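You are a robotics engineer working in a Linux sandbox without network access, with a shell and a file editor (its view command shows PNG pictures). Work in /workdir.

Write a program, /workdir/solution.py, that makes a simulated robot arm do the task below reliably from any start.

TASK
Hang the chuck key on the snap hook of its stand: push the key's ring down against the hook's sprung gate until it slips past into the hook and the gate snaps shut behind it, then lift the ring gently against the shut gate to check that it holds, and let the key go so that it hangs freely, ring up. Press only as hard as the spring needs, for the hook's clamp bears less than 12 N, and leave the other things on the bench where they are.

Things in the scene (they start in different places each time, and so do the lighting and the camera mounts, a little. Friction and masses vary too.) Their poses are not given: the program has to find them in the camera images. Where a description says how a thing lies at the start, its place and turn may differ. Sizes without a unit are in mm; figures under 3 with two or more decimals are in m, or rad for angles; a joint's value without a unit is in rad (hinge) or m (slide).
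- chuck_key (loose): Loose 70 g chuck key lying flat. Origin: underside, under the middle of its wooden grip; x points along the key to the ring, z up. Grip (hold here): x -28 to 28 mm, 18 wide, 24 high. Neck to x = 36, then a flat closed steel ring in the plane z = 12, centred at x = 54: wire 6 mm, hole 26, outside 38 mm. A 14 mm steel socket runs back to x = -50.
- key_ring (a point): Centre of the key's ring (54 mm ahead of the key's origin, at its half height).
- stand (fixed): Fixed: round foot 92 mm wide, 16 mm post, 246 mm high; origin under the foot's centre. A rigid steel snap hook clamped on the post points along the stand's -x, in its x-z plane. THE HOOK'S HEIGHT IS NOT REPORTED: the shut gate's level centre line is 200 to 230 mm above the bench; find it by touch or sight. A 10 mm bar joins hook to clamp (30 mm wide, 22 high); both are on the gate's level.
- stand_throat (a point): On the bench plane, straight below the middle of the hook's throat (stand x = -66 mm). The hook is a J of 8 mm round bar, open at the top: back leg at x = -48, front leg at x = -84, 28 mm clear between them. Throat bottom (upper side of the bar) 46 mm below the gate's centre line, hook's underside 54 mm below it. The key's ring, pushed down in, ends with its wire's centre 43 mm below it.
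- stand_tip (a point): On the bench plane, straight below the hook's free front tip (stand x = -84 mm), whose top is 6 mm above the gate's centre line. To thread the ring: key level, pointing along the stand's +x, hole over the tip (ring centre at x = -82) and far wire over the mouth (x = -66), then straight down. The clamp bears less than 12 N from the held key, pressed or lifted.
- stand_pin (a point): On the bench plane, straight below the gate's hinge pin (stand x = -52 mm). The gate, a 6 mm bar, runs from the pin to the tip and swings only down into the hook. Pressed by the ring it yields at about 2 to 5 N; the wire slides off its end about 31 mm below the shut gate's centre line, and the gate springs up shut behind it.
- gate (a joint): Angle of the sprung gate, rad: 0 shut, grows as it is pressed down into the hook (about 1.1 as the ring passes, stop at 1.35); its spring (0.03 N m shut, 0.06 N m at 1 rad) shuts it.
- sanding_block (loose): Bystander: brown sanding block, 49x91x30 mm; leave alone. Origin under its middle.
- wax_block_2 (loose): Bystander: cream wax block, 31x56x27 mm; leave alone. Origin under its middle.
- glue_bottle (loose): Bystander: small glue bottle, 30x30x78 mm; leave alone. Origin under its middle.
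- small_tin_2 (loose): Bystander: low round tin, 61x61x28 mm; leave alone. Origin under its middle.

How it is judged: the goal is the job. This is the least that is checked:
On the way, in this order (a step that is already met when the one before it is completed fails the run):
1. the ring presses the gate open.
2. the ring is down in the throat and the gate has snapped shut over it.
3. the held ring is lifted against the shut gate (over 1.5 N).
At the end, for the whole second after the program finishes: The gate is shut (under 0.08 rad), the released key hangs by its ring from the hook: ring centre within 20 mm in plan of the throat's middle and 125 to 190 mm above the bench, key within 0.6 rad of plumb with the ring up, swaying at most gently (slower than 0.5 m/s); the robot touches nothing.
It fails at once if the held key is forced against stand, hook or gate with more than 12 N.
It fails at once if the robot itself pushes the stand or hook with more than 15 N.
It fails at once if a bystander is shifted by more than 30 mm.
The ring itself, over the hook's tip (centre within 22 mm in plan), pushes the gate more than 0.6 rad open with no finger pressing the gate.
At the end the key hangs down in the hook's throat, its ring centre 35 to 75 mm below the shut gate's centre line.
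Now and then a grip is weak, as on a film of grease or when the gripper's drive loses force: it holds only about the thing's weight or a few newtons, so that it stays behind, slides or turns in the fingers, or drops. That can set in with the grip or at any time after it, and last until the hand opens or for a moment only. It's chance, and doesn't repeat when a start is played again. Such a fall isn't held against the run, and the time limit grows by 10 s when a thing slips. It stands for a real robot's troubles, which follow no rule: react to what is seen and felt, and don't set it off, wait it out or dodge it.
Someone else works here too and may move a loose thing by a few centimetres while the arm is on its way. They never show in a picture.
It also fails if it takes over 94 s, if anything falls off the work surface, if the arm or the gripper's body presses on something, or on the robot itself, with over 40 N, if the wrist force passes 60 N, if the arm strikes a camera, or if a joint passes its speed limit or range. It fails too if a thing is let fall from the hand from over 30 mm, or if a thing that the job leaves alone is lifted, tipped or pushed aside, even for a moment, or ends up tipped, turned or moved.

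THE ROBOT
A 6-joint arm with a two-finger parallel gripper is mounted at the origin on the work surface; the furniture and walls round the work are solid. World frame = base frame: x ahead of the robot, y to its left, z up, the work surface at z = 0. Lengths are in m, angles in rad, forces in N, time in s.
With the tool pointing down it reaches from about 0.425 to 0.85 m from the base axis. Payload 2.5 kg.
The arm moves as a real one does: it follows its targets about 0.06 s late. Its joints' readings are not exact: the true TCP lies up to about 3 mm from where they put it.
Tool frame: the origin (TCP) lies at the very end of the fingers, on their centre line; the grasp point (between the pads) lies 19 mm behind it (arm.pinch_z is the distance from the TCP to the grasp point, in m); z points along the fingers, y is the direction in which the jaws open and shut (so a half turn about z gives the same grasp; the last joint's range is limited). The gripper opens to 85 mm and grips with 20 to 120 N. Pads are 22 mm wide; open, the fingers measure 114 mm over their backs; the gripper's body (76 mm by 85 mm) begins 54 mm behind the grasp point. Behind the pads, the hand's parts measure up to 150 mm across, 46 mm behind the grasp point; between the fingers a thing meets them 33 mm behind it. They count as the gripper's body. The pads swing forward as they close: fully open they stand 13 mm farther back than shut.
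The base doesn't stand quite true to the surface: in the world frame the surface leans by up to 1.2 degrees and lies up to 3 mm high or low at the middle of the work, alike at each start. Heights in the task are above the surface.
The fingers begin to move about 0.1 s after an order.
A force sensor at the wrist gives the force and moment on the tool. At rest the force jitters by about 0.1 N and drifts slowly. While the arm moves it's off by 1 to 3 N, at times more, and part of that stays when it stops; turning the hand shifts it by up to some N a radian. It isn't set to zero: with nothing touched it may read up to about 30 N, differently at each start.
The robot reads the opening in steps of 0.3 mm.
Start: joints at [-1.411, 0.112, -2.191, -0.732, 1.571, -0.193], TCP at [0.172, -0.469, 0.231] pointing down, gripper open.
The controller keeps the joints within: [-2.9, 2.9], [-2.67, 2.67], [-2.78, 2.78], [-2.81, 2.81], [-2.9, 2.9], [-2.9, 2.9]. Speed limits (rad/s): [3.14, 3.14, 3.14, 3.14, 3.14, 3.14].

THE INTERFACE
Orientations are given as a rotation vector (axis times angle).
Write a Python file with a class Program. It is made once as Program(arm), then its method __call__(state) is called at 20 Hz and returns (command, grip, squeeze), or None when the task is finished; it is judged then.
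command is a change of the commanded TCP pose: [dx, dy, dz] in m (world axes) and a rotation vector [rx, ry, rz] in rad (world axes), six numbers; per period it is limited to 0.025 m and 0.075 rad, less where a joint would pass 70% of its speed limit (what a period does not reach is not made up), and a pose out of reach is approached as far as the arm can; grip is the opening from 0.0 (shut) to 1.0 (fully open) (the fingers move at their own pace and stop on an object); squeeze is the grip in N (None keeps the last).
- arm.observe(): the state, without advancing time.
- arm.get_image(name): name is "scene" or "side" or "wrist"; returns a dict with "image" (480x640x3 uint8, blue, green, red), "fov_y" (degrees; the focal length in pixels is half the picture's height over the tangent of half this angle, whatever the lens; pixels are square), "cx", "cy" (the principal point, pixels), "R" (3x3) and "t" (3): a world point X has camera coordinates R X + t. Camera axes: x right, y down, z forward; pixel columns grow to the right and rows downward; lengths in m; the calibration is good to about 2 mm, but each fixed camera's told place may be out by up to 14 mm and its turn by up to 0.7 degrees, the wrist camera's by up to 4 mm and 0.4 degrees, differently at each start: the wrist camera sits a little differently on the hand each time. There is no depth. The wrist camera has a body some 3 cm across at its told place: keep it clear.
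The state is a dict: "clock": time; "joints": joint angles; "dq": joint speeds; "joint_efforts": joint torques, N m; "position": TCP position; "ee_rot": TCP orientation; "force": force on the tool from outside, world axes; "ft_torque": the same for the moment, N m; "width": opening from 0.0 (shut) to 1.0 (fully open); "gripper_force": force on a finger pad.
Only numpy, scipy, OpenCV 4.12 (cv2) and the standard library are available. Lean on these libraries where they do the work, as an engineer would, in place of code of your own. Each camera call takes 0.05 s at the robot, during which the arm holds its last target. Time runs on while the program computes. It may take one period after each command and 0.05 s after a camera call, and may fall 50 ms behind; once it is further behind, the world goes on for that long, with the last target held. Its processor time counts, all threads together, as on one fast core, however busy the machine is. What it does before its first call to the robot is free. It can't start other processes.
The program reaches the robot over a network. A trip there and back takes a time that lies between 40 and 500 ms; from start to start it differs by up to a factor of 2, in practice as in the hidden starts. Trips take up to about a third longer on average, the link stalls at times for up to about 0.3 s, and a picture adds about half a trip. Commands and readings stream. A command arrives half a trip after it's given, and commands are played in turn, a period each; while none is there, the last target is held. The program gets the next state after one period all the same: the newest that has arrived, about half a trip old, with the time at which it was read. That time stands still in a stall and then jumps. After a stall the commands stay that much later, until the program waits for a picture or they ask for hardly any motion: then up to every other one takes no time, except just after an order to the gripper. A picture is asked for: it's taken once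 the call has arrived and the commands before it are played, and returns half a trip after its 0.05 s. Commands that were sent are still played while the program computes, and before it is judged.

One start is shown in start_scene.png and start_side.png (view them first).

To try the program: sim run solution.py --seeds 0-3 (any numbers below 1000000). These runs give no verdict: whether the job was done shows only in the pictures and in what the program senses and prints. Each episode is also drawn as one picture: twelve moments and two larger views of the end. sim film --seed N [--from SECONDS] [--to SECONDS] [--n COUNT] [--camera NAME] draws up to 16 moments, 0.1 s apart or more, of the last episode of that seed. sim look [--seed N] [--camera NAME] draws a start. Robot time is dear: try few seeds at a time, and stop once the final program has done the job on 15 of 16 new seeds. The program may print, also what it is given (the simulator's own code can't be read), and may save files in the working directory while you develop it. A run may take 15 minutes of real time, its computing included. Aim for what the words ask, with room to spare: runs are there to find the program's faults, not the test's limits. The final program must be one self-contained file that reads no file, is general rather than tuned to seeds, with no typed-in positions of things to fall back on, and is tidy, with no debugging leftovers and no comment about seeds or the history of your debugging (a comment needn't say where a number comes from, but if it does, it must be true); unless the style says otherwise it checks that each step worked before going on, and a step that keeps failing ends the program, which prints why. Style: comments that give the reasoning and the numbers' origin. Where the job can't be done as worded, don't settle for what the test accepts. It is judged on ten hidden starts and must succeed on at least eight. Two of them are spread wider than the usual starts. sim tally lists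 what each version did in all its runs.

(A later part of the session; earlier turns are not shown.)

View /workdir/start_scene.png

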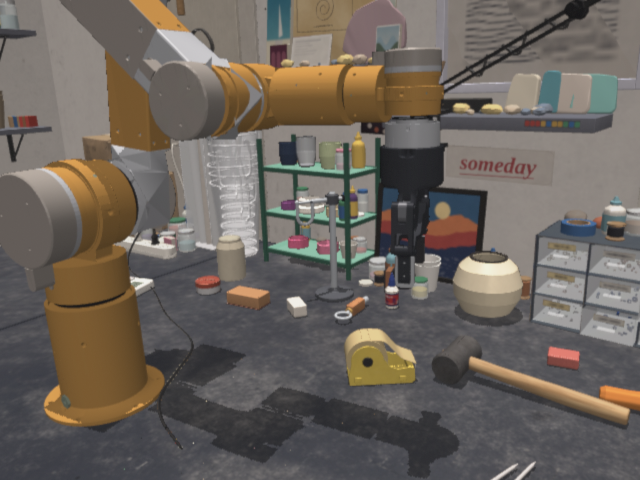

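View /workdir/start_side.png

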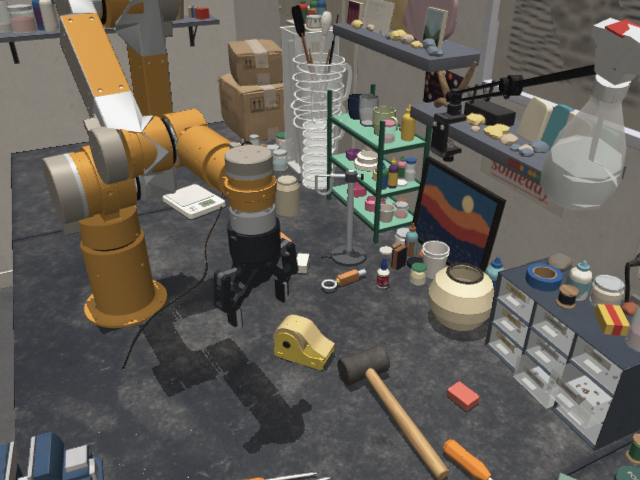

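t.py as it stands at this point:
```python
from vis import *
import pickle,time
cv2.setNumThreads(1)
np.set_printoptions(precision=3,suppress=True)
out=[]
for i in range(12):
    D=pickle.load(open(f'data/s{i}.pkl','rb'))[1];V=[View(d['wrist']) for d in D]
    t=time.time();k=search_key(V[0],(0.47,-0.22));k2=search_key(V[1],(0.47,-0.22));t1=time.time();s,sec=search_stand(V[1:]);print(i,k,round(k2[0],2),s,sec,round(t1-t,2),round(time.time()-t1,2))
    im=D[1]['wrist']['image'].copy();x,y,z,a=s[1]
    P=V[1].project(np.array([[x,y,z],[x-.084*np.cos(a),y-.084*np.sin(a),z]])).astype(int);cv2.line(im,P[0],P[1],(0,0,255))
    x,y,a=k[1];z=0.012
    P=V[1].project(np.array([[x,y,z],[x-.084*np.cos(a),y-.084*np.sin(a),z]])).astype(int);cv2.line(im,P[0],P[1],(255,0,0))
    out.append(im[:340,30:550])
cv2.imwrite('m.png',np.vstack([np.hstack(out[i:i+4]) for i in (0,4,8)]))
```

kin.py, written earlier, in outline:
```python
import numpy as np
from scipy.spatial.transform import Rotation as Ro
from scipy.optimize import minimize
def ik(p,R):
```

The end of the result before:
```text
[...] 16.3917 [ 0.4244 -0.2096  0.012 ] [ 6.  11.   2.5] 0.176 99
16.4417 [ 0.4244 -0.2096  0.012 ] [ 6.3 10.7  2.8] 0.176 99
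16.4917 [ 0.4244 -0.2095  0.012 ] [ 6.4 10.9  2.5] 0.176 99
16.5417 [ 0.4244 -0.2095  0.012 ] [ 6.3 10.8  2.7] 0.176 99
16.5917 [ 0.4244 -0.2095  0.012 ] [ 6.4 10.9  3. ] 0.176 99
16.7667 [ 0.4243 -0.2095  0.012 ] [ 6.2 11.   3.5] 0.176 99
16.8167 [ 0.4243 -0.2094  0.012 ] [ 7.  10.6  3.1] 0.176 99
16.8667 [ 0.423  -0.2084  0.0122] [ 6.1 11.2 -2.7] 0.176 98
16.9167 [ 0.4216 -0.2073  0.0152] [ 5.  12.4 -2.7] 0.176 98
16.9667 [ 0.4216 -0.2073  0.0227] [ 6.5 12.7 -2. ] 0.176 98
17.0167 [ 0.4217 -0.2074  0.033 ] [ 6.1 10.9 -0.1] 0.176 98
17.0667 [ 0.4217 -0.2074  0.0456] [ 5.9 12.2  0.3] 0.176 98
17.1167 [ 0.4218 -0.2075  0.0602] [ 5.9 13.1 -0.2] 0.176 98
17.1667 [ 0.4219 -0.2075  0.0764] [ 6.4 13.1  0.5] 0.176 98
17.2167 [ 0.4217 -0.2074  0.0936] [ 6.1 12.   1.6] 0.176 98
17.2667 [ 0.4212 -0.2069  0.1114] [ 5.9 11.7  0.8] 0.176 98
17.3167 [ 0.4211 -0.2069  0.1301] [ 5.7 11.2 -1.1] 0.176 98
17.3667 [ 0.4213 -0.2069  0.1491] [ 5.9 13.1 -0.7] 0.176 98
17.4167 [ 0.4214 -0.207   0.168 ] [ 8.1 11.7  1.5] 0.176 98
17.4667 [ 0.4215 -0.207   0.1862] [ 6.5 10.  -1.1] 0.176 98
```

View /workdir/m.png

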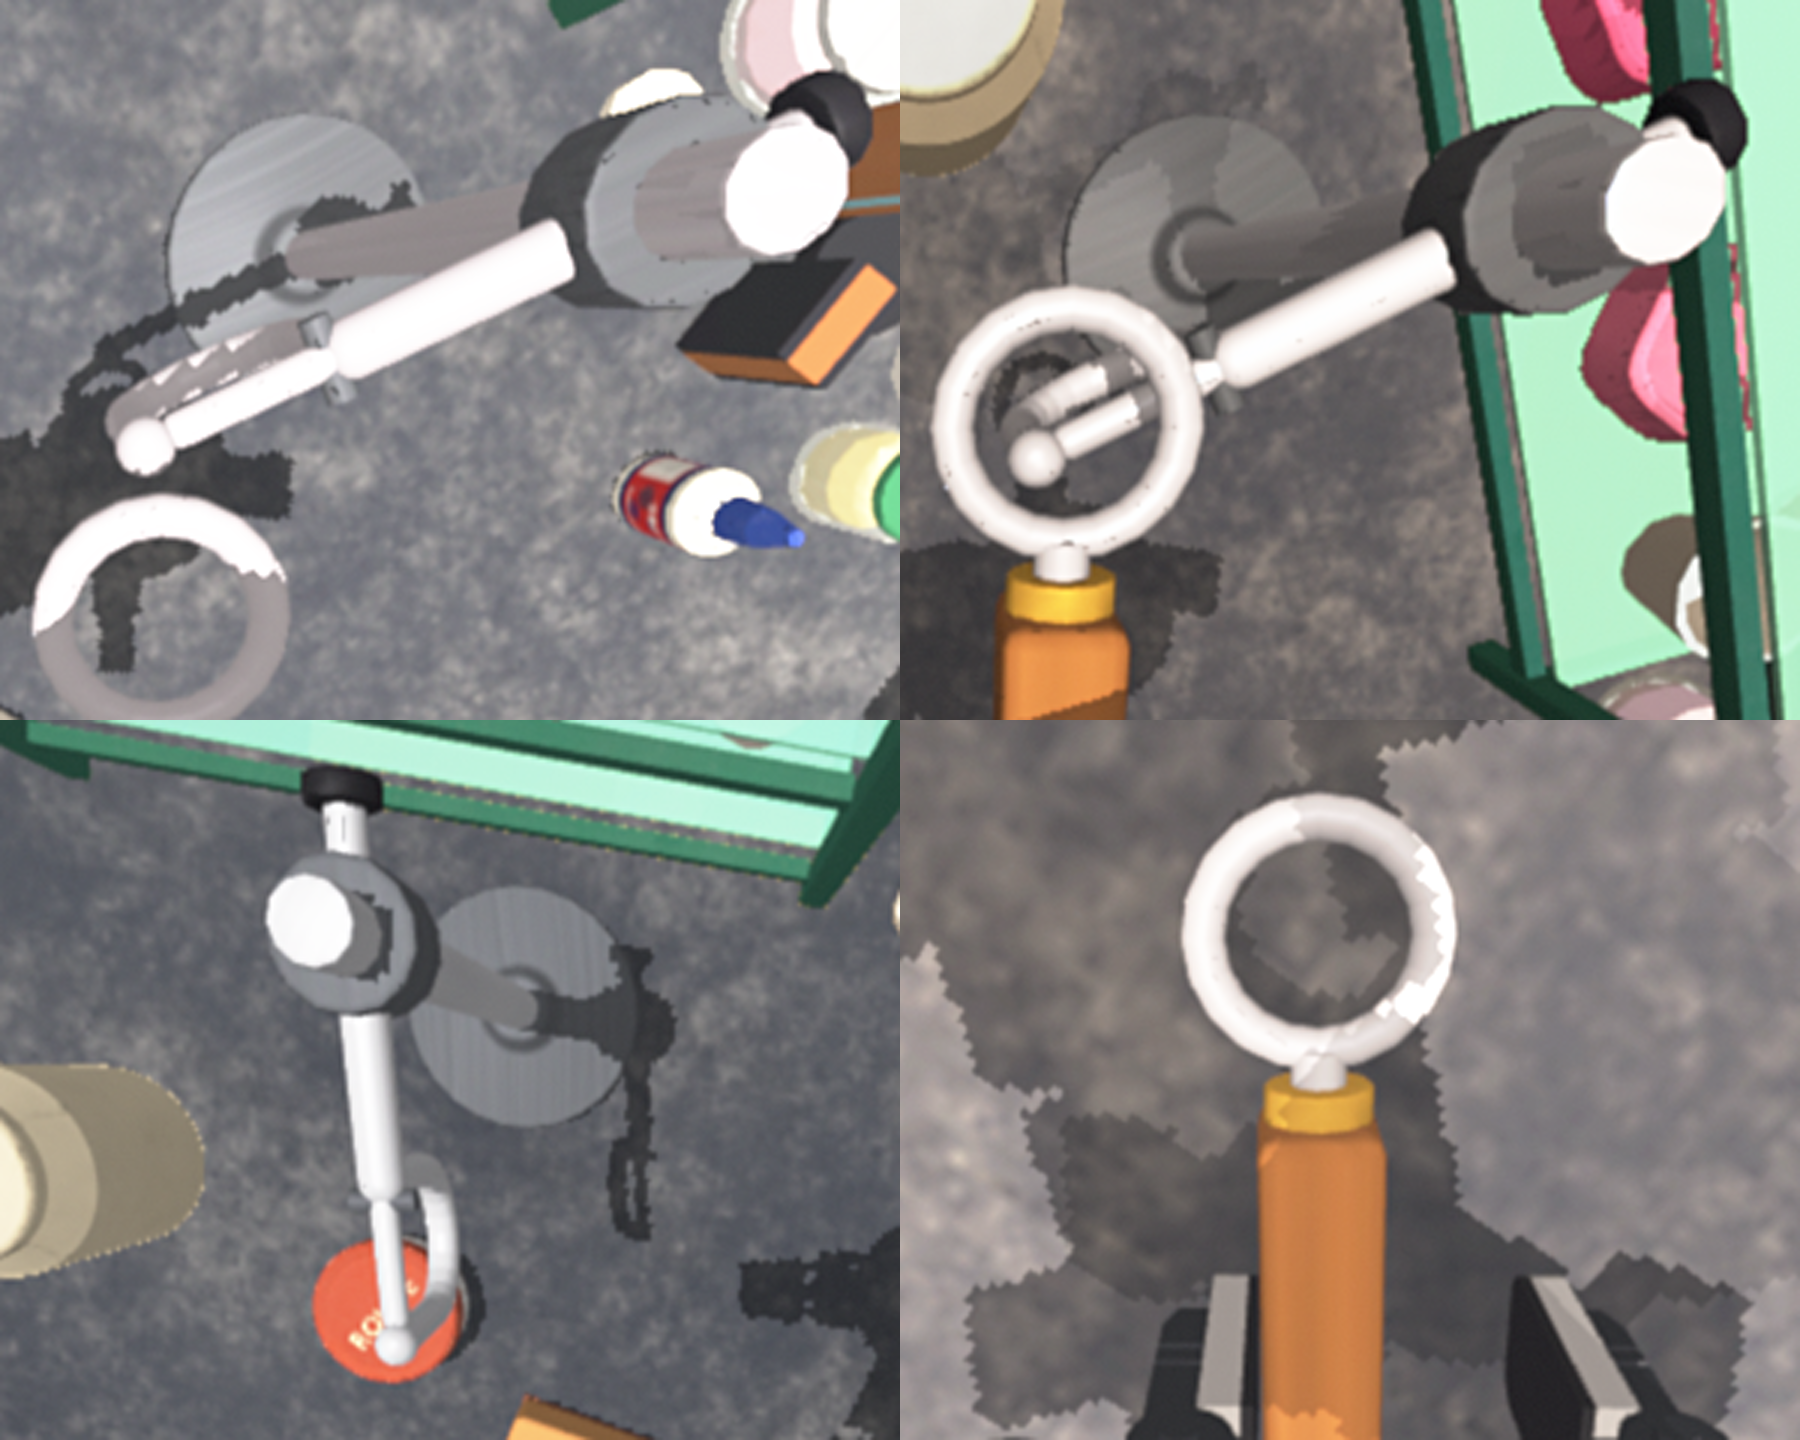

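```bash
cd /workdir; cat > t.py <<'E'
import pickle,numpy as np,scipy
print(scipy.__version__)
from scipy.spatial.transform import Rotation as Ro
np.set_printoptions(precision=2,suppress=True)
for n in ('kin','c0','c3','c8','c10'):
    D=pickle.load(open(f'data/{n}.pkl','rb'));S=[d['st'] for d in D[1]][:9 if n=='kin' else 8]
    R=Ro.from_rotvec([s['ee_rot'] for s in S]).as_matrix();F=np.array([s['force'] for s in S])
    A=np.concatenate([np.c_[r,np.eye(3)] for r in R]);x=np.linalg.lstsq(np.r_[A,0.03*np.eye(6)[3:]],np.r_[F.ravel(),0,0,0],rcond=None)[0]
    print(n,x);print((F.ravel()-A@x).reshape(-1,3).T)
    print(np.array([r.T@s['ft_torque'] for r,s in zip(R,S)]).T)
E
python3 t.py
cat > t2.py <<'E'
from kin import *
for th,psi in ((45,70),(50,65),(55,60),(60,50),(65,45),(70,40)):
    Rk=Ro.from_euler('ZY',[psi,-th],degrees=True).as_matrix();n=Rk[:,2]
    gam=np.arctan2(-n[0],n[2]);c0=np.array([-66-18*np.cos(gam),0,-32-18*np.sin(gam)])
    c=minimize(lambda c:-clear(c,n)+0.02*np.sum((c-c0)**2),c0,method='Nelder-Mead').x
    s=f'{th} {psi} {c.round(1)} {clear(c,n):.1f} drop {c[2]-54*Rk[2,0]+113:.0f}'
    for m in (3,2,0):
        r=minimize(lambda c:c[2],c,constraints=dict(type='ineq',fun=lambda c:clear(c,n)-m),method='COBYLA',options=dict(rhobeg=1)).x
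        s+=f' | {m}: {r.round(1)} {r[2]-54*Rk[2,0]+113:.0f}'
    print(s)
E
python3 t2.py
```

```text
1.16.1
kin [ 1.37 -1.43 -0.62 -1.92 -1.38 -9.46]
[[-0.06 -0.16  0.37  0.07 -0.29 -0.13  0.39  0.07 -0.26]
 [-0.05 -0.18  0.11 -0.17  0.08 -0.03 -0.08  0.28  0.03]
 [-0.03  0.22  0.64 -0.19 -0.22 -0.42 -0.15 -0.1   0.25]]
[[ 0.15  0.17  0.14  0.15  0.15  0.41  0.14  0.14  0.14]
 [-0.02 -0.02 -0.01 -0.01 -0.   -0.    0.02 -0.2  -0.  ]
 [-0.02 -0.02 -0.01  0.01  0.03  0.02  0.02  0.04  0.  ]]
c0 [-7.31 -4.24  9.98  1.71 -1.99 -0.61]
[[ 0.08 -0.07  0.03  0.2  -0.24  0.08 -0.17  0.09]
 [ 0.05 -0.1  -0.02  0.21 -0.15 -0.11  0.13 -0.02]
 [-0.41 -0.05  0.11  0.1  -0.08 -0.04  0.12  0.26]]
[[-0.01 -0.02 -0.01 -0.01 -0.01  0.12  0.1   0.11]
 [-0.22 -0.23 -0.24 -0.24 -0.25 -0.22 -0.25 -0.23]
 [-0.06 -0.06 -0.07 -0.06 -0.06 -0.08 -0.08 -0.06]]
c3 [-0.54 -1.44  0.6   1.61 -1.06  0.55]
[[-0.18 -0.38  0.25  0.11  0.22 -0.14  0.11  0.  ]
 [-0.16  0.23  0.12 -0.35  0.08  0.08 -0.04  0.04]
 [-0.22  0.18 -0.01  0.35 -0.12 -0.33  0.24 -0.1 ]]
[[ 0.01  0.01  0.01  0.    0.02  0.02  0.04  0.02]
 [ 0.   -0.   -0.01 -0.01 -0.01  0.    0.01 -0.01]
 [-0.   -0.02 -0.01  0.   -0.02 -0.04 -0.02 -0.02]]
c8 [ 3.75  5.28 -4.78  3.52  5.72  0.37]
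[[ 0.11  0.02  0.12 -0.3   0.05  0.23  0.22 -0.45]
 [-0.22  0.23  0.1  -0.12 -0.01  0.18 -0.19  0.04]
 [ 0.07  0.14  0.01  0.07 -0.05  0.12 -0.16 -0.2 ]]
[[ 0.07  0.06  0.04  0.05  0.07  0.04  0.06  0.06]
 [-0.08 -0.1  -0.08 -0.08 -0.08 -0.07 -0.06 -0.08]
 [ 0.09  0.07  0.09  0.08  0.1  -0.11 -0.1  -0.12]]
c10 [-1.18  2.42 -6.12  4.4  10.5   0.2 ]
[[-0.08  0.14 -0.03 -0.03 -0.02 -0.09  0.1   0.01]
 [ 0.09  0.06  0.06 -0.16  0.    0.05 -0.03 -0.07]
 [ 0.02  0.   -0.23 -0.08  0.09 -0.03  0.26 -0.03]]
[[-0.32 -0.34 -0.32 -0.34 -0.35 -0.22 -0.21 -0.2 ]
 [-0.23 -0.24 -0.23 -0.18 -0.21 -0.33 -0.33 -0.34]
 [ 0.11  0.1   0.1   0.18  0.17 -0.17 -0.17 -0.17]]
45 70 [-81.2   0.  -36.1] 4.9 drop 39 | 3: [-80.5  -1.3 -41.6] 33 | 2: [ 3.06200109e+07 -1.18950032e+07 -2.13172158e+10] -21317215736 | 0: [ 6.39047807e+07  1.26864559e+07 -2.11969324e+10] -21196932336
50 65 [-80.    0.  -38.5] 4.5 drop 33 | 3: [-80.    0.  -41.5] 30 | 2: [-5.65992520e+06  4.51658816e+07 -2.13722025e+10] -21372202431 | 0: [ 4.06849660e+07 -1.18394798e+07 -2.15682625e+10] -21568262396
55 60 [-78.3   0.  -40.6] 4.2 drop 28 | 3: [-78.3   0.  -43.6] 25 | 2: [-2.25806070e+07 -1.09759097e+08 -2.17732177e+10] -21773217601 | 0: [-2.39126320e+06 -2.91965900e+05 -2.19719942e+10] -21971994137
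60 50 [-76.2   0.  -43.3] 4.9 drop 23 | 3: [-76.2   0.  -46.3] 20 | 2: [-4.88531800e+06 -3.12915783e+07 -2.17732177e+10] -21773217624 | 0: [ 2.01118457e+07  2.10274177e+07 -2.18212658e+10] -21821265723
65 45 [-74.3   0.  -44.7] 5.3 drop 19 | 3: [ 1.33281989e+07  2.15529709e+07 -2.17732177e+10] -21773217614 | 2: [ 2.94642204e+07 -4.11169050e+06 -2.20027450e+10] -22002744948 | 0: [ 7.02031780e+07  1.65377634e+07 -2.17732177e+10] -21773217627
70 40 [-72.6   0.  -45.9] 5.7 drop 16 | 3: [ 2.80667794e+07  8.24164940e+06 -2.12943047e+10] -21294304636 | 2: [ 1.57771085e+07 -2.81766176e+07 -2.13722025e+10] -21372202456 | 0: [ 3.21009216e+07  1.34337165e+07 -2.13722025e+10] -21372202454
```

```bash
cd /workdir; cat > p1.py <<'E'
"""Hang the chuck key on the snap hook of its stand.

Plan: survey the bench with the wrist camera, pick the key up with the camera over its ring,
push the ring past the gate, lift it against the shut gate, swing the key down towards plumb
about its ring, and let go.

Why the camera is over the ring: ring and hook then show in the same picture, so the errors of
the camera's mount and of the joint readings (several mm each) drop out of their offset.

Why the key is threaded at a slant (seen from above): a key let go level would swing its grip
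70 mm down, so the hand tilts first. This arm cannot tilt its hand outwards that close to its
base, but it can tilt it sideways. The ring is round, so threading is the same at any slant.

Poses are 4x4 matrices. Frames: "key" has its origin at the ring's centre, "hook" has its origin
on the gate's centre line at the hook's tip; their axes are those of the task's key and stand.
Dimensions come from the task's description unless a comment says otherwise.
"""
import cv2
import numpy as np
from scipy.optimize import least_squares, minimize
from scipy.spatial.transform import Rotation

MM = 1e-3
PERIOD = 0.05
UP = np.array([0.0, 0.0, 1.0])


# ---------------------------------------------------------------------------------- geometry

def pose(xyz=(0, 0, 0), yaw=0.0, pitch=0.0, roll=0.0):
    T = np.eye(4)
    T[:3, :3] = Rotation.from_euler("ZYX", [yaw, pitch, roll]).as_matrix()
    T[:3, 3] = xyz
    return T


def pose_of(xyz, rotvec):
    T = np.eye(4)
    T[:3, :3] = cv2.Rodrigues(np.array(rotvec, float))[0]
    T[:3, 3] = xyz
    return T


inv = np.linalg.inv


def apply(T, points):
    return np.asarray(points) @ T[:3, :3].T + T[:3, 3]


def shifted(T, by):
    return pose(by) @ T


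def heading(T):
    return np.arctan2(T[1, 0], T[0, 0])


def turn_between(A, B):
    return Rotation.from_matrix(B[:3, :3] @ A[:3, :3].T).as_rotvec()


def unit(v):
    return v / (np.linalg.norm(v, axis=-1, keepdims=True) + 1e-12)


def hand_down(xyz, yaw=0.0, roll=0.0):
    """Tool pose with the fingers down and the camera's side (tool x) towards `yaw`."""
    return pose(xyz, yaw, 0.0, np.pi + roll)


# Link lengths, fitted to logged joint angles and TCP poses (the fit is exact).
SHOULDER_HEIGHT, SIDE_OFFSET, WRIST_LINK, HAND_LENGTH = 0.3138, 0.0957, 0.227, 0.2328


def posture(tool):
    """For a tool pose: the first wrist joint's (radius, height), and joints 5 and 6."""
    axis = tool[:3, 2]
    wrist = tool[:3, 3] - HAND_LENGTH * axis
    swing = np.arctan2(wrist[1], wrist[0]) - np.arcsin(SIDE_OFFSET / np.hypot(*wrist[:2]))
    out = np.array([np.cos(swing), np.sin(swing), 0.0])
    side = np.cross(UP, out)
    link = unit(np.cross(axis, side))
    first = wrist - WRIST_LINK * link
    return first @ out, first[2], np.arccos(-axis @ side), np.arctan2(-link @ tool[:3, 1], link @ tool[:3, 0])


# ------------------------------------------------------------------------------ shape models

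def rod(start, end, radius, step=1.5):
    """Rows of (point, tangent, radius) along a straight round bar, all in mm."""
    start, end = np.array(start, float), np.array(end, float)
    points = np.linspace(start, end, int(np.linalg.norm(end - start) / step) + 2)
    return np.c_[points, np.tile(unit(end - start), (len(points), 1)), np.full(len(points), radius)]


def arc(centre, u, v, bend, angles, radius):
    """The same along a circle of radius `bend` in the plane of the axes u and v."""
    c, s = np.cos(angles)[:, None], np.sin(angles)[:, None]
    return np.c_[centre + bend * (c * u + s * v), c * v - s * u, np.full(len(angles), radius)]


def ball(centre, radius):
    """A ball's outline is that of short bars through its centre in all directions."""
    return arc(centre, EX, EY, 0.0, np.linspace(0, np.pi, 12, endpoint=False), radius)


class Shape:
    """What a thing shows to the camera: outlines of round bars, and sharp rims."""

    def __init__(self, bars, rims=np.empty((0, 7)), solids=np.empty((0, 7))):
        bars = np.vstack(bars)
        rows = np.vstack([bars, bars, rims])
        self.points, self.tangents, self.radii = rows[:, :3] * MM, rows[:, 3:6], rows[:, 6] * MM
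        self.sides = np.r_[np.ones(len(bars)), -np.ones(len(bars)), -np.ones(len(rims))]
        self.balls = np.vstack([bars, solids])[:, [0, 1, 2, 6]] * MM

    def outline(self, eye):
        """Outline points, tangents and outward normals, seen from `eye` (all in the shape's frame)."""
        out = self.sides[:, None] * unit(np.cross(self.tangents, self.points - eye))
        points = self.points + self.radii[:, None] * out
        seen = ~hidden(points, eye, self.balls, -0.3 * MM)
        return points[seen], self.tangents[seen], out[seen]

    def balls_at(self, T):
        return np.c_[apply(T, self.balls[:, :3]), self.balls[:, 3]]


def hidden(points, eye, balls, margin):
    """Which points lie inside or behind one of the balls (x, y, z, radius), grown by `margin`."""
    rays, centres = points - eye, balls[:, :3] - eye
    along = np.minimum(unit(rays) @ centres.T, np.linalg.norm(rays, axis=1)[:, None])
    miss = (centres ** 2).sum(axis=1) - 2 * along * (unit(rays) @ centres.T) + along ** 2
    return (miss < (balls[:, 3] + margin) ** 2).any(axis=1)


EX, EY, EZ = np.eye(3)
RING_RADIUS, WIRE_RADIUS, HOOK_RADIUS = 16.0, 3.0, 4.0  # mm
GRIP_TO_RING = 0.054
RING = arc(0, EX, EY, RING_RADIUS, np.linspace(-2.7, 2.7, 56), WIRE_RADIUS)
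FERRULE = rod((-25, 0, 0), (-22, 0, 0), 7.5)  # the brass collar, measured in pictures
SOCKET = rod((-102, 0, 0), (-88, 0, 0), 7)


def grip_edges(back):
    """The wooden grip as four bars along its rounded edges, and balls that fill it."""
    edges = [rod((back, y, z), (-30, y, z), 3, 3) for y in (-6, 6) for z in (-9, 9)]
    return edges, np.vstack([rod((-76, 0, z), (-33, 0, z), 8.8, 3) for z in (-6, 0, 6)])


LYING_KEY = Shape([RING, FERRULE, SOCKET] + grip_edges(-78)[0], solids=grip_edges(-78)[1])
HELD_KEY = Shape([RING, FERRULE] + grip_edges(-39)[0], solids=grip_edges(-39)[1])  # pads hide the rest

# The J runs from the tip down the front leg, round the throat and up the back leg.
HOOK_J = np.vstack([rod((0, 0, 0), (0, 0, -32), HOOK_RADIUS),
                    arc((18, 0, -32), -EX, -EZ, 18, np.linspace(0, np.pi, 38), HOOK_RADIUS),
                    rod((36, 0, -32), (36, 0, 0), HOOK_RADIUS)])
POST = np.array([84.0, 0, 0])  # mm, in the hook's frame
POST_TOP = 0.246
FULL_TURN = np.linspace(0, 2 * np.pi, 32, endpoint=False)
GATE = rod((6, 0, 0), (28, 0, 0), 3)
# Where the 10 mm bar enters the dark clamp: the sharpest cue for the hook's place along x.
BAR_ROOT = arc(POST - 14.6 * EX, EY, EZ, 5, np.linspace(0.4, np.pi - 0.4, 8), 0)


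def hook_shape(post_above, gate_shut=True):
    """The hook with its clamp; the post ends `post_above` (m) over the gate's centre line."""
    bars = [HOOK_J, ball((0, 0, 2), 4), rod((36, 0, 0), (66, 0, 0), 5)] + [GATE] * gate_shut
    rims = [BAR_ROOT, arc(POST + 11 * EZ, EX, EY, 15, FULL_TURN, 0),
            arc(POST + post_above / MM * EZ, EX, EY, 8, FULL_TURN, 0)]
    return Shape(bars, np.vstack(rims), rod(POST, POST + (post_above / MM - 8) * EZ, 7.5))


# ------------------------------------------------------------------------------------ vision

class View:
    """One calibrated picture."""

    def __init__(self, shot):
        self.camera = np.eye(4)  # world to camera
        self.camera[:3, :3], self.camera[:3, 3] = shot["R"], shot["t"]
        self.eye = inv(self.camera)[:3, 3]
        f = shot["image"].shape[0] / 2 / np.tan(np.radians(shot["fov_y"]) / 2)
        self.K = np.array([[f, 0, shot["cx"]], [0, f, shot["cy"]], [0, 0, 1]])
        self.bgr = cv2.GaussianBlur(shot["image"].astype(np.float32), (0, 0), 0.6)

    def project(self, points):
        p = apply(self.camera, points) @ self.K.T
        return p[:, :2] / p[:, 2:]

    def plan(self, channel, origin, size, z):
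        """A channel redrawn as seen from straight above, true to scale at the height z."""
        to_world = np.array([[CELL, 0, origin[0]], [0, CELL, origin[1]], [0, 0, z], [0, 0, 1]])
        return cv2.warpPerspective(channel, self.K @ self.camera[:3] @ to_world, size,
                                   flags=cv2.INTER_LINEAR | cv2.WARP_INVERSE_MAP)

    def steel(self):
        """Bright in all colours; logarithmic, so that contrast is the same in light and shade."""
        return np.log(self.bgr.min(axis=2) + 20)

    def wood(self):
        """1 for the grip's orange, in light or shade; 0 for grey, yellow and green."""
        b, g, r = cv2.split(self.bgr)
        return np.clip((np.minimum(r - b, 4 * (r - g)) / (r + 20) - 0.15) / 0.25, 0, 1) * (g > b)

    def blue(self):
        b, g, r = cv2.split(self.bgr)
        return (b > 1.5 * np.maximum(g, r) + 10).astype(np.float32)

    def edge_strength(self, pixels, normals, offsets):
        """Relative colour change per pixel across an outline, at each offset along its normal."""
        at = (pixels[:, None] + offsets[:, None] * normals[:, None]).astype(np.float32)
        along = (normals[:, None, ::-1] * [1, -1]).astype(np.float32)
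        profile = sum(cv2.remap(self.bgr, at + k * along, None, cv2.INTER_LINEAR,
                                borderMode=cv2.BORDER_REPLICATE) for k in (-1, 0, 1)) / 3
        slope = np.gradient(profile, offsets, axis=1)
        strength = np.linalg.norm(slope, axis=2) / (np.linalg.norm(profile, axis=2).mean(axis=1)[:, None] + 30)
        # Key and hook are mostly brighter than what lies behind them.
        return strength * np.where(slope.sum(axis=2) < 0, 1.0, 0.5)


CELL = 2 * MM  # pixel size of the plan views


def template_axes(yaw, half):
    """x and y (mm) of a square template's pixels, in axes turned by `yaw`."""
    u, v = np.meshgrid(*2 * [np.arange(-half, half + 1) * CELL / MM])
    return u * np.cos(yaw) + v * np.sin(yaw), v * np.cos(yaw) - u * np.sin(yaw)


def contrast(plan, inside, outside):
    """For every place in a plan view: the mean under one mask minus the mean under another."""
    return cv2.filter2D(plan, -1, (inside / inside.sum() - outside / outside.sum()).astype(np.float32))


def thin_and_bright(plan):
    """1 where something narrower than 18 mm is clearly (65%) brighter than its surroundings."""
    disc = cv2.getStructuringElement(cv2.MORPH_ELLIPSE, (9, 9))
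    return np.clip(cv2.morphologyEx(plan, cv2.MORPH_TOPHAT, disc) / 0.5, 0, 1)


def peaks(score, count):
    """(row, column) of the highest local maxima."""
    found = np.argwhere(score == cv2.dilate(score, np.ones((9, 9))))
    return found[np.argsort(-score[tuple(found.T)])[:count]]


def patch(plan, at, half):
    return cv2.getRectSubPix(plan, (2 * half + 1, 2 * half + 1), (float(at[1]), float(at[0])))


def search_key(view, centre, half, z):
    """Rough pose of the lying key: a bright ring with an orange bar beside it. Score 0 to 1."""
    origin, size = np.asarray(centre[:2]) - half, (int(2 * half / CELL),) * 2
    r = np.hypot(*template_axes(0, 13))
    rings = contrast(thin_and_bright(view.plan(view.steel(), origin, size, z)),
                     abs(r - RING_RADIUS) < 2, (abs(r - 23) < 2) | (r < 10))
    wood = view.plan(view.wood(), origin, size, z + 0.006)
    candidates = [(at, patch(wood, at, 42)) for at in peaks(rings, 12)]
    best = (0.0, None)
    for yaw in np.radians(np.arange(0, 360, 3)):
        x, y = template_axes(yaw, 42)
        along = abs(x + GRIP_TO_RING / MM) < 26
        grip, flanks = along & (abs(y) < 7), along & (abs(abs(y) - 18) < 4)
        for at, around in candidates:
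            score = max(rings[tuple(at)], 0) * (around[grip].mean() - around[flanks].mean())
            if score > best[0]:
                best = (score, pose([*(origin + CELL * at[::-1]), z], yaw))
    return best


def search_hook(views):
    """Rough pose of the hook: the post's bright top, with a bright bar running out below it.

    Only at the true height do the views agree. Score 0 to 1.
    """
    origin, size = np.array([0.33, -0.30]), (210, 350)  # the bench in front of the robot
    steel = [view.steel() for view in views]
    r = np.hypot(*template_axes(0, 8))

    def plans(z):
        return [view.plan(channel, origin, size, z) for view, channel in zip(views, steel)]

    tops = np.max([np.mean([np.clip(contrast(plan, r < 7, abs(r - 12) < 2.5) / 0.8, 0, 1)
                            for plan in plans(POST_TOP + lean)], axis=0)
                   for lean in (-0.006, 0, 0.006)], axis=0)
    levels = np.arange(0.194, 0.240, 0.005)  # 200 to 230 mm, and the bench's lean
    layers = [np.mean([thin_and_bright(plan) for plan in plans(z)], axis=0) for z in levels]
    places = peaks(tops, 10)
    around = np.array([[patch(layer, at, 52) for layer in layers] for at in places])
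    best = (0.0, None)
    for yaw in np.radians(np.arange(-80, 81, 2)):
        x, y = template_axes(yaw, 52)
        off_bar = np.hypot(x - np.clip(x, -85, -19), y)
        bar = around[..., off_bar < 3].mean(axis=2) - around[..., (abs(off_bar - 10) < 3) & (x < -19)].mean(axis=2)
        score = bar * np.sqrt(tops[tuple(places.T)])[:, None]
        i, j = np.unravel_index(score.argmax(), score.shape)
        if score[i, j] > best[0]:
            best = (score[i, j], pose([*(origin + CELL * places[i][::-1]), levels[j]], yaw) @ pose(-POST * MM))
    return best


def search_bottle(view, centre):
    """Places (x, y) of blue blobs near `centre` of about the size of the glue bottle's nozzle."""
    origin = np.asarray(centre[:2]) - 0.16
    plan = view.plan(view.blue(), origin, (160, 160), 0.062)  # the nozzle's middle, judged in pictures
    _, _, stats, middles = cv2.connectedComponentsWithStats((plan > 0.5).astype(np.uint8))
    area = stats[:, cv2.CC_STAT_AREA] * (CELL / MM) ** 2
    return origin + CELL * middles[(area > 40) & (area < 600)]


EDGE_FLOOR = 0.04  # the bench's mottling stays mostly below this edge strength


def fit_shape(shape, views, start, spread, reach, blockers=None, pivot=np.eye(4)):
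    """Refine a pose until the shape's outline lies on the edges in the pictures.

    spread: how far `start` may be out, as (x, y, z, roll, pitch, yaw) about `pivot` in the
    shape's own axes. reach: how far to search in the pictures, in pixels. blockers: balls
    (world frame) that hide parts of the shape. Returns the pose, and the share of the visible
    outline that has an edge under it.
    """
    def moved(step):
        return start @ pivot @ pose_of((step * spread)[:3], (step * spread)[3:]) @ inv(pivot)

    def match(view, T, window, slide):
        points, tangents, out = shape.outline(apply(inv(T), view.eye))
        world = apply(T, points)
        pixels = view.project(world)
        normals = unit(view.project(apply(T, points + MM * tangents)) - pixels)[:, ::-1] * [1, -1]
        normals *= np.sign(((view.project(apply(T, points + MM * out)) - pixels) * normals).sum(axis=1))[:, None]
        keep = (abs(pixels - [320, 240]) < [316, 236]).all(axis=1)
        if blockers is not None:
            keep &= ~hidden(world, view.eye, blockers, 1.5 * MM)
        if keep.sum() < 10:
            return None
        points, pixels, normals = points[keep], pixels[keep], normals[keep]
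        offsets = np.arange(-1.5 * slide - window, 1.5 * slide + window + 0.1, 0.5)
        strength = view.edge_strength(pixels, normals, offsets)
        rows, expected = np.arange(len(points)), np.zeros(len(points))
        if slide:
            # Slide the whole outline first: single points would snap to the wrong edges.
            shifts = np.mgrid[-slide:slide + 1, -slide:slide + 1].reshape(2, -1).T
            columns = np.rint((shifts @ normals.T - offsets[0]) * 2).astype(int)
            expected = normals @ shifts[np.sqrt(np.minimum(strength, 0.3))[rows, columns].sum(axis=1).argmax()]
        weight = np.exp(-2 * ((offsets - expected[:, None]) / window) ** 2)
        crest = np.pad((strength[:, 1:-1] >= strength[:, :-2]) & (strength[:, 1:-1] > strength[:, 2:]), ((0, 0), (1, 1)))
        k = np.clip((strength * crest * weight).argmax(axis=1), 1, len(offsets) - 2)
        before, top, after = (strength[rows, k + i] for i in (-1, 0, 1))
        offset = offsets[k] + np.clip(0.25 * (before - after) / np.minimum(before - 2 * top + after, -1e-9), -0.25, 0.25)
        trust = np.clip(top / EDGE_FLOOR - 1, 0, 1) * (abs(offset - expected) < window)
        return view, points, pixels + offset[:, None] * normals, normals, trust

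    def misses(step):
        T = moved(step)
        return np.concatenate([((view.project(apply(T, points)) - edges) * normals).sum(axis=1)
                               for view, points, edges, normals, _ in matches])

    step = np.zeros(6)
    for window, slide in ((4, reach), (3, 0), (2, 0)):
        matches = [m for m in (match(view, moved(step), window, slide) for view in views) if m]
        if not matches:
            return start, 0.0
        trust = np.concatenate([m[-1] for m in matches])
        # A plain fit follows the slide; the robust loss then lets go of stray edges.
        for loss in ("soft_l1", "cauchy")[0 if slide else 1:]:
            step = least_squares(lambda s: np.r_[trust * misses(s), s], step, loss=loss,
                                 f_scale=0.25 * window, xtol=1e-3, ftol=1e-3).x
    return moved(step), np.mean((trust > 0) & (abs(misses(step)) < 1))
E
cat > t.py <<'E'
from p1 import *
import pickle,time
cv2.setNumThreads(1)
np.set_printoptions(precision=2,suppress=True)
def draw(v,shape,T,c,half=110,k=3):
    p=v.project(apply(T,shape.outline(apply(inv(T),v.eye))[0]))
    x,y=np.clip(np.round(v.project(apply(T,[c]))[0]).astype(int)-half,0,[640-2*half,480-2*half])
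    im=cv2.resize(v.bgr[y:y+2*half,x:x+2*half].astype(np.uint8),None,fx=k,fy=k,interpolation=cv2.INTER_CUBIC)
    for q in ((p-[x,y]+.5)*k-.5): cv2.circle(im,tuple(np.round(q).astype(int)),1,(0,0,255),-1)
    return im
def show(T): return np.r_[T[:3,3]*1000,np.degrees(Rotation.from_matrix(T[:3,:3]).as_euler('ZYX'))]
if __name__=='__main__':
  rows=[]
  for i in (0,3,8,10):
    D=pickle.load(open(f'data/c{i}.pkl','rb'))[1];V=[View(d['wrist']) for d in D]
    t=time.time();s,H=search_hook(V[1:3]);print(i,s,show(H),time.time()-t)
    sp=np.array([.005,.005,.008,.015,.015,.05])
    for up in (0,0.003,-.003,0.006):
        t=time.time();sh=hook_shape(POST_TOP+up-H[2,3]);H2,q=fit_shape(sh,V[3:5],H,sp,12);print(' up',up,show(H2),q,time.time()-t)
    sh=hook_shape(POST_TOP-H[2,3]);H2,q=fit_shape(sh,V[3:5],H,sp,12)
    for v in (3,4,10,11): print('  single',v,*(lambda a:(show(a[0]),a[1]))(fit_shape(sh,[V[v]],H2,np.array([.004,.004,.004,.002,.002,.002]),12)))
    t=time.time();s,K=search_key(V[0],(.47,-.22),.3,.012);print(' key',s,show(K),time.time()-t, search_bottle(V[0],K[:2,3]),search_bottle(V[5],K[:2,3]))
    s,K=search_key(V[5],K[:3,3],.12,.012);print(' key',s,show(K))
    sp=np.array([.005,.005,.008,.015,.015,.08])
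    for vs in ([5],[6],[7],[5,6]):
        K2,q=fit_shape(LYING_KEY,[V[j] for j in vs],K,sp,10);print('  ',vs,show(K2),q)
    tool=lambda j:pose_of(D[j]['st']['position'],D[j]['st']['ee_rot'])
    G=inv(tool(7))@K2
    for j in (8,9,10,11):
        t=time.time();K3,q=fit_shape(HELD_KEY,[V[j]],tool(j)@G,np.array([.005,.005,.005,.005,.005,.03]),14);G=inv(tool(j))@K3;print('  held',j,show(G),q,time.time()-t)
    H3,q=fit_shape(sh,[V[11]],H2,np.array([.004,.004,.004,.002,.002,.002]),12,HELD_KEY.balls_at(K3))
    rows.append(np.hstack([draw(V[4],sh,H2,(.045,0,0),k=2),draw(V[11],sh,H3,(.045,0,0),k=2),draw(V[5],LYING_KEY,K2,(-.04,0,0),k=2),draw(V[11],HELD_KEY,K3,(-.01,0,0),k=2)]))
  cv2.imwrite('m.png',np.vstack(rows))
E
python3 t.py
```

View /workdir/m.png

```text
0 0.29649508 [623.83  78.74 239.   -66.     0.     0.  ] 0.2135777473449707
 up 0 [622.64  68.03 265.42 -69.63   3.12   2.43] 0.1887905604719764 0.06997323036193848
 up 0.003 [622.64  68.03 265.42 -69.63   3.12   2.43] 0.1887905604719764 0.05426621437072754
 up -0.003 [622.64  68.03 265.42 -69.63   3.12   2.43] 0.1887905604719764 0.03552389144897461
 up 0.006 [622.64  68.03 265.42 -69.63   3.12   2.43] 0.1887905604719764 0.036974430084228516
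  single 3 [617.39  71.21 266.21 -69.65   3.12   2.42] 0.24581005586592178
  single 4 [624.98  72.97 255.75 -69.63   3.12   2.41] 0.23595505617977527
  single 10 [627.51  69.74 267.22 -69.63   3.12   2.43] 0.13138686131386862
  single 11 [625.6   73.39 259.99 -69.63   3.12   2.43] 0.10666666666666667
 key 0.8466806 [ 502. -234.   12. -102.    0.    0.] 0.07065033912658691 [[ 0.59 -0.22]] [[ 0.59 -0.22]]
 key 0.8547439 [ 506. -236.   12.  -99.    0.    0.]
   [5] [ 504.95 -235.65    8.45  -99.18   -3.28   -0.18] 0.9949238578680203
   [6] [ 504.45 -235.9     8.75  -99.43   -0.59    0.11] 0.8934010152284264
   [7] [ 504.28 -236.05    9.11  -99.42   -0.38    0.09] 0.8717948717948718
   [5, 6] [ 504.67 -235.84    8.85  -99.43   -0.08   -0.9 ] 0.934010152284264
  held 8 [ 54.15  -1.08   3.64  -1.42  -0.44 179.28] 0.9051094890510949 0.033555030822753906
  held 9 [ 54.14  -1.     3.71  -1.19  -0.44 179.27] 0.9051094890510949 0.02647995948791504
  held 10 [ 54.2   -1.14   3.54  -1.27  -0.45 179.29] 0.8613138686131386 0.02725529670715332
  held 11 [ 54.22  -1.2    3.55  -1.3   -0.46 179.33] 0.8905109489051095 0.029793500900268555
3 0.2871505 [624.56  76.17 234.   -62.     0.     0.  ] 0.17606496810913086
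 up 0 [624.56  76.17 234.   -62.     0.     0.  ] 0.0 0.002216815948486328
 up 0.003 [624.56  76.17 234.   -62.     0.     0.  ] 0.0 0.0018472671508789062
 up -0.003 [624.56  76.17 234.   -62.     0.     0.  ] 0.0 0.0016865730285644531
 up 0.006 [624.56  76.17 234.   -62.     0.     0.  ] 0.0 0.0017986297607421875
  single 3 [624.56  76.17 234.   -62.     0.     0.  ] 0.0
  single 4 [624.56  76.17 234.   -62.     0.     0.  ] 0.0
  single 10 [624.56  76.17 234.   -62.     0.     0.  ] 0.0
  single 11 [624.56  76.17 234.   -62.     0.     0.  ] 0.0
 key 0.882312 [ 414. -284.   12.  -69.    0.    0.] 0.11471033096313477 [] []
 key 0.8841877 [ 402. -264.   12.  -66.    0.    0.]
   [5] [ 402.45 -265.09    9.7   -66.59    0.12    0.1 ] 0.9137055837563451
   [6] [ 402.28 -265.78   11.16  -66.62   -0.03    0.21] 0.8717948717948718
   [7] [ 402.17 -266.03   11.4   -66.61   -0.08    0.24] 0.8020833333333334
   [5, 6] [ 402.45 -265.64   11.38  -66.63    0.15   -0.01] 0.8781725888324873
  held 8 [  30.42   -2.06    1.62   -0.16   -0.76 -179.94] 0.8905109489051095 0.03824138641357422
  held 9 [  30.22   -1.98    2.17   -0.33   -0.76 -179.97] 0.7153284671532847 0.03153848648071289
  held 10 [  30.42   -2.18    1.66   -0.39   -0.75 -179.97] 0.8029197080291971 0.026669979095458984
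  held 11 [  30.4    -2.2     1.81   -0.43   -0.72 -179.97] 0.7664233576642335 0.015278339385986328
8 0.24122247 [622.56  82.17 239.   -62.     0.     0.  ] 0.12865805625915527
 up 0 [616.91  83.83 267.35 -60.7   -0.16  -0.23] 0.21777777777777776 0.06434011459350586
 up 0.003 [616.91  83.83 267.35 -60.7   -0.16  -0.23] 0.21777777777777776 0.06241583824157715
 up -0.003 [616.91  83.83 267.35 -60.7   -0.16  -0.23] 0.21777777777777776 0.05984687805175781
 up 0.006 [616.91  83.83 267.35 -60.7   -0.16  -0.23] 0.21777777777777776 0.049765586853027344
  single 3 [620.46  83.97 267.18 -60.71  -0.16  -0.24] 0.32727272727272727
  single 4 [617.19  83.69 265.73 -60.71  -0.16  -0.25] 0.2
  single 10 [624.06  74.5  268.03 -60.7   -0.16  -0.24] 0.31343283582089554
  single 11 [615.69  91.7  267.28 -60.7   -0.16  -0.23] 0.08695652173913043
 key 0.9092651 [ 392. -162.   12.  123.    0.    0.] 0.09943008422851562 [] []
 key 0.86811835 [ 400. -154.   12.  123.    0.    0.]
   [5] [ 399.68 -154.5     9.08  123.61   -3.52    1.09] 0.9796954314720813
   [6] [ 399.33 -154.89   11.28  123.66   -3.19    1.25] 0.9591836734693877
   [7] [ 396.52 -154.71    9.24  122.87   -0.01   -2.76] 0.14720812182741116
   [5, 6] [ 399.47 -154.74   10.55  123.66   -3.36    1.43] 0.9694656488549618
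  held 8 [  55.57    5.06    1.39    2.33    2.86 -178.49] 0.1111111111111111 0.030664920806884766
  held 9 [  59.22   -2.37    1.14   -0.15    2.91 -178.61] 0.8823529411764706 0.03256368637084961
  held 10 [  58.92   -2.29    1.82   -0.45    2.89 -179.09] 0.8014705882352942 0.024260520935058594
  held 11 [  58.97   -2.28    1.81   -0.4     2.86 -179.11] 0.7941176470588235 0.019458770751953125
10 0.24575374 [619.03 -51.64 194.    56.     0.     0.  ] 0.18548893928527832
 up 0 [619.35 -56.56 172.84  56.94   2.6    3.44] 0.19038817005545286 0.0743865966796875
 up 0.003 [619.3  -56.44 173.5   56.99   2.88   2.54] 0.2074074074074074 0.06736564636230469
 up -0.003 [617.55 -54.81 174.83  53.96   3.98   0.73] 0.19301470588235295 0.06751084327697754
 up 0.006 [619.41 -57.07 171.57  57.22   2.55   2.27] 0.2074074074074074 0.07479143142700195
  single 3 [617.31 -51.81 183.07  56.94   2.61   3.44] 0.23297491039426524
  single 4 [623.36 -66.56 175.53  55.15   2.63  -1.91] 0.324
  single 10 [620.55 -52.9  174.01  56.94   2.59   3.41] 0.2693726937269373
  single 11 [625.37 -62.33 170.    56.94   2.6    0.55] 0.18045112781954886
 key 0.9034774 [ 418. -190.   12.   42.    0.    0.] 0.09248614311218262 [] []
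 key 0.9210588 [ 414. -194.   12.   39.    0.    0.]
   [5] [ 414.78 -193.67    6.03   40.4    -0.41    0.3 ] 0.9289340101522843
   [6] [ 415.05 -194.2     7.95   40.43   -1.87    2.1 ] 0.9644670050761421
   [7] [ 415.18 -194.52    8.24   40.42   -1.41    2.03] 0.9639175257731959
   [5, 6] [ 414.96 -194.02    7.86   40.2     0.1     0.18] 0.8654822335025381
  held 8 [  49.41   -3.5     4.93    0.35   -0.64 -179.53] 0.8978102189781022 0.03079509735107422
  held 9 [  49.46   -3.58    5.06   -0.38   -0.64 -179.5 ] 0.948905109489051 0.01976180076599121
  held 10 [  49.47   -3.51    4.94   -0.4    -0.65 -179.49] 0.8102189781021898 0.025238037109375
  held 11 [  49.49   -3.44    4.87   -0.15   -0.66 -179.49] 0.8394160583941606 0.02307868003845215
```

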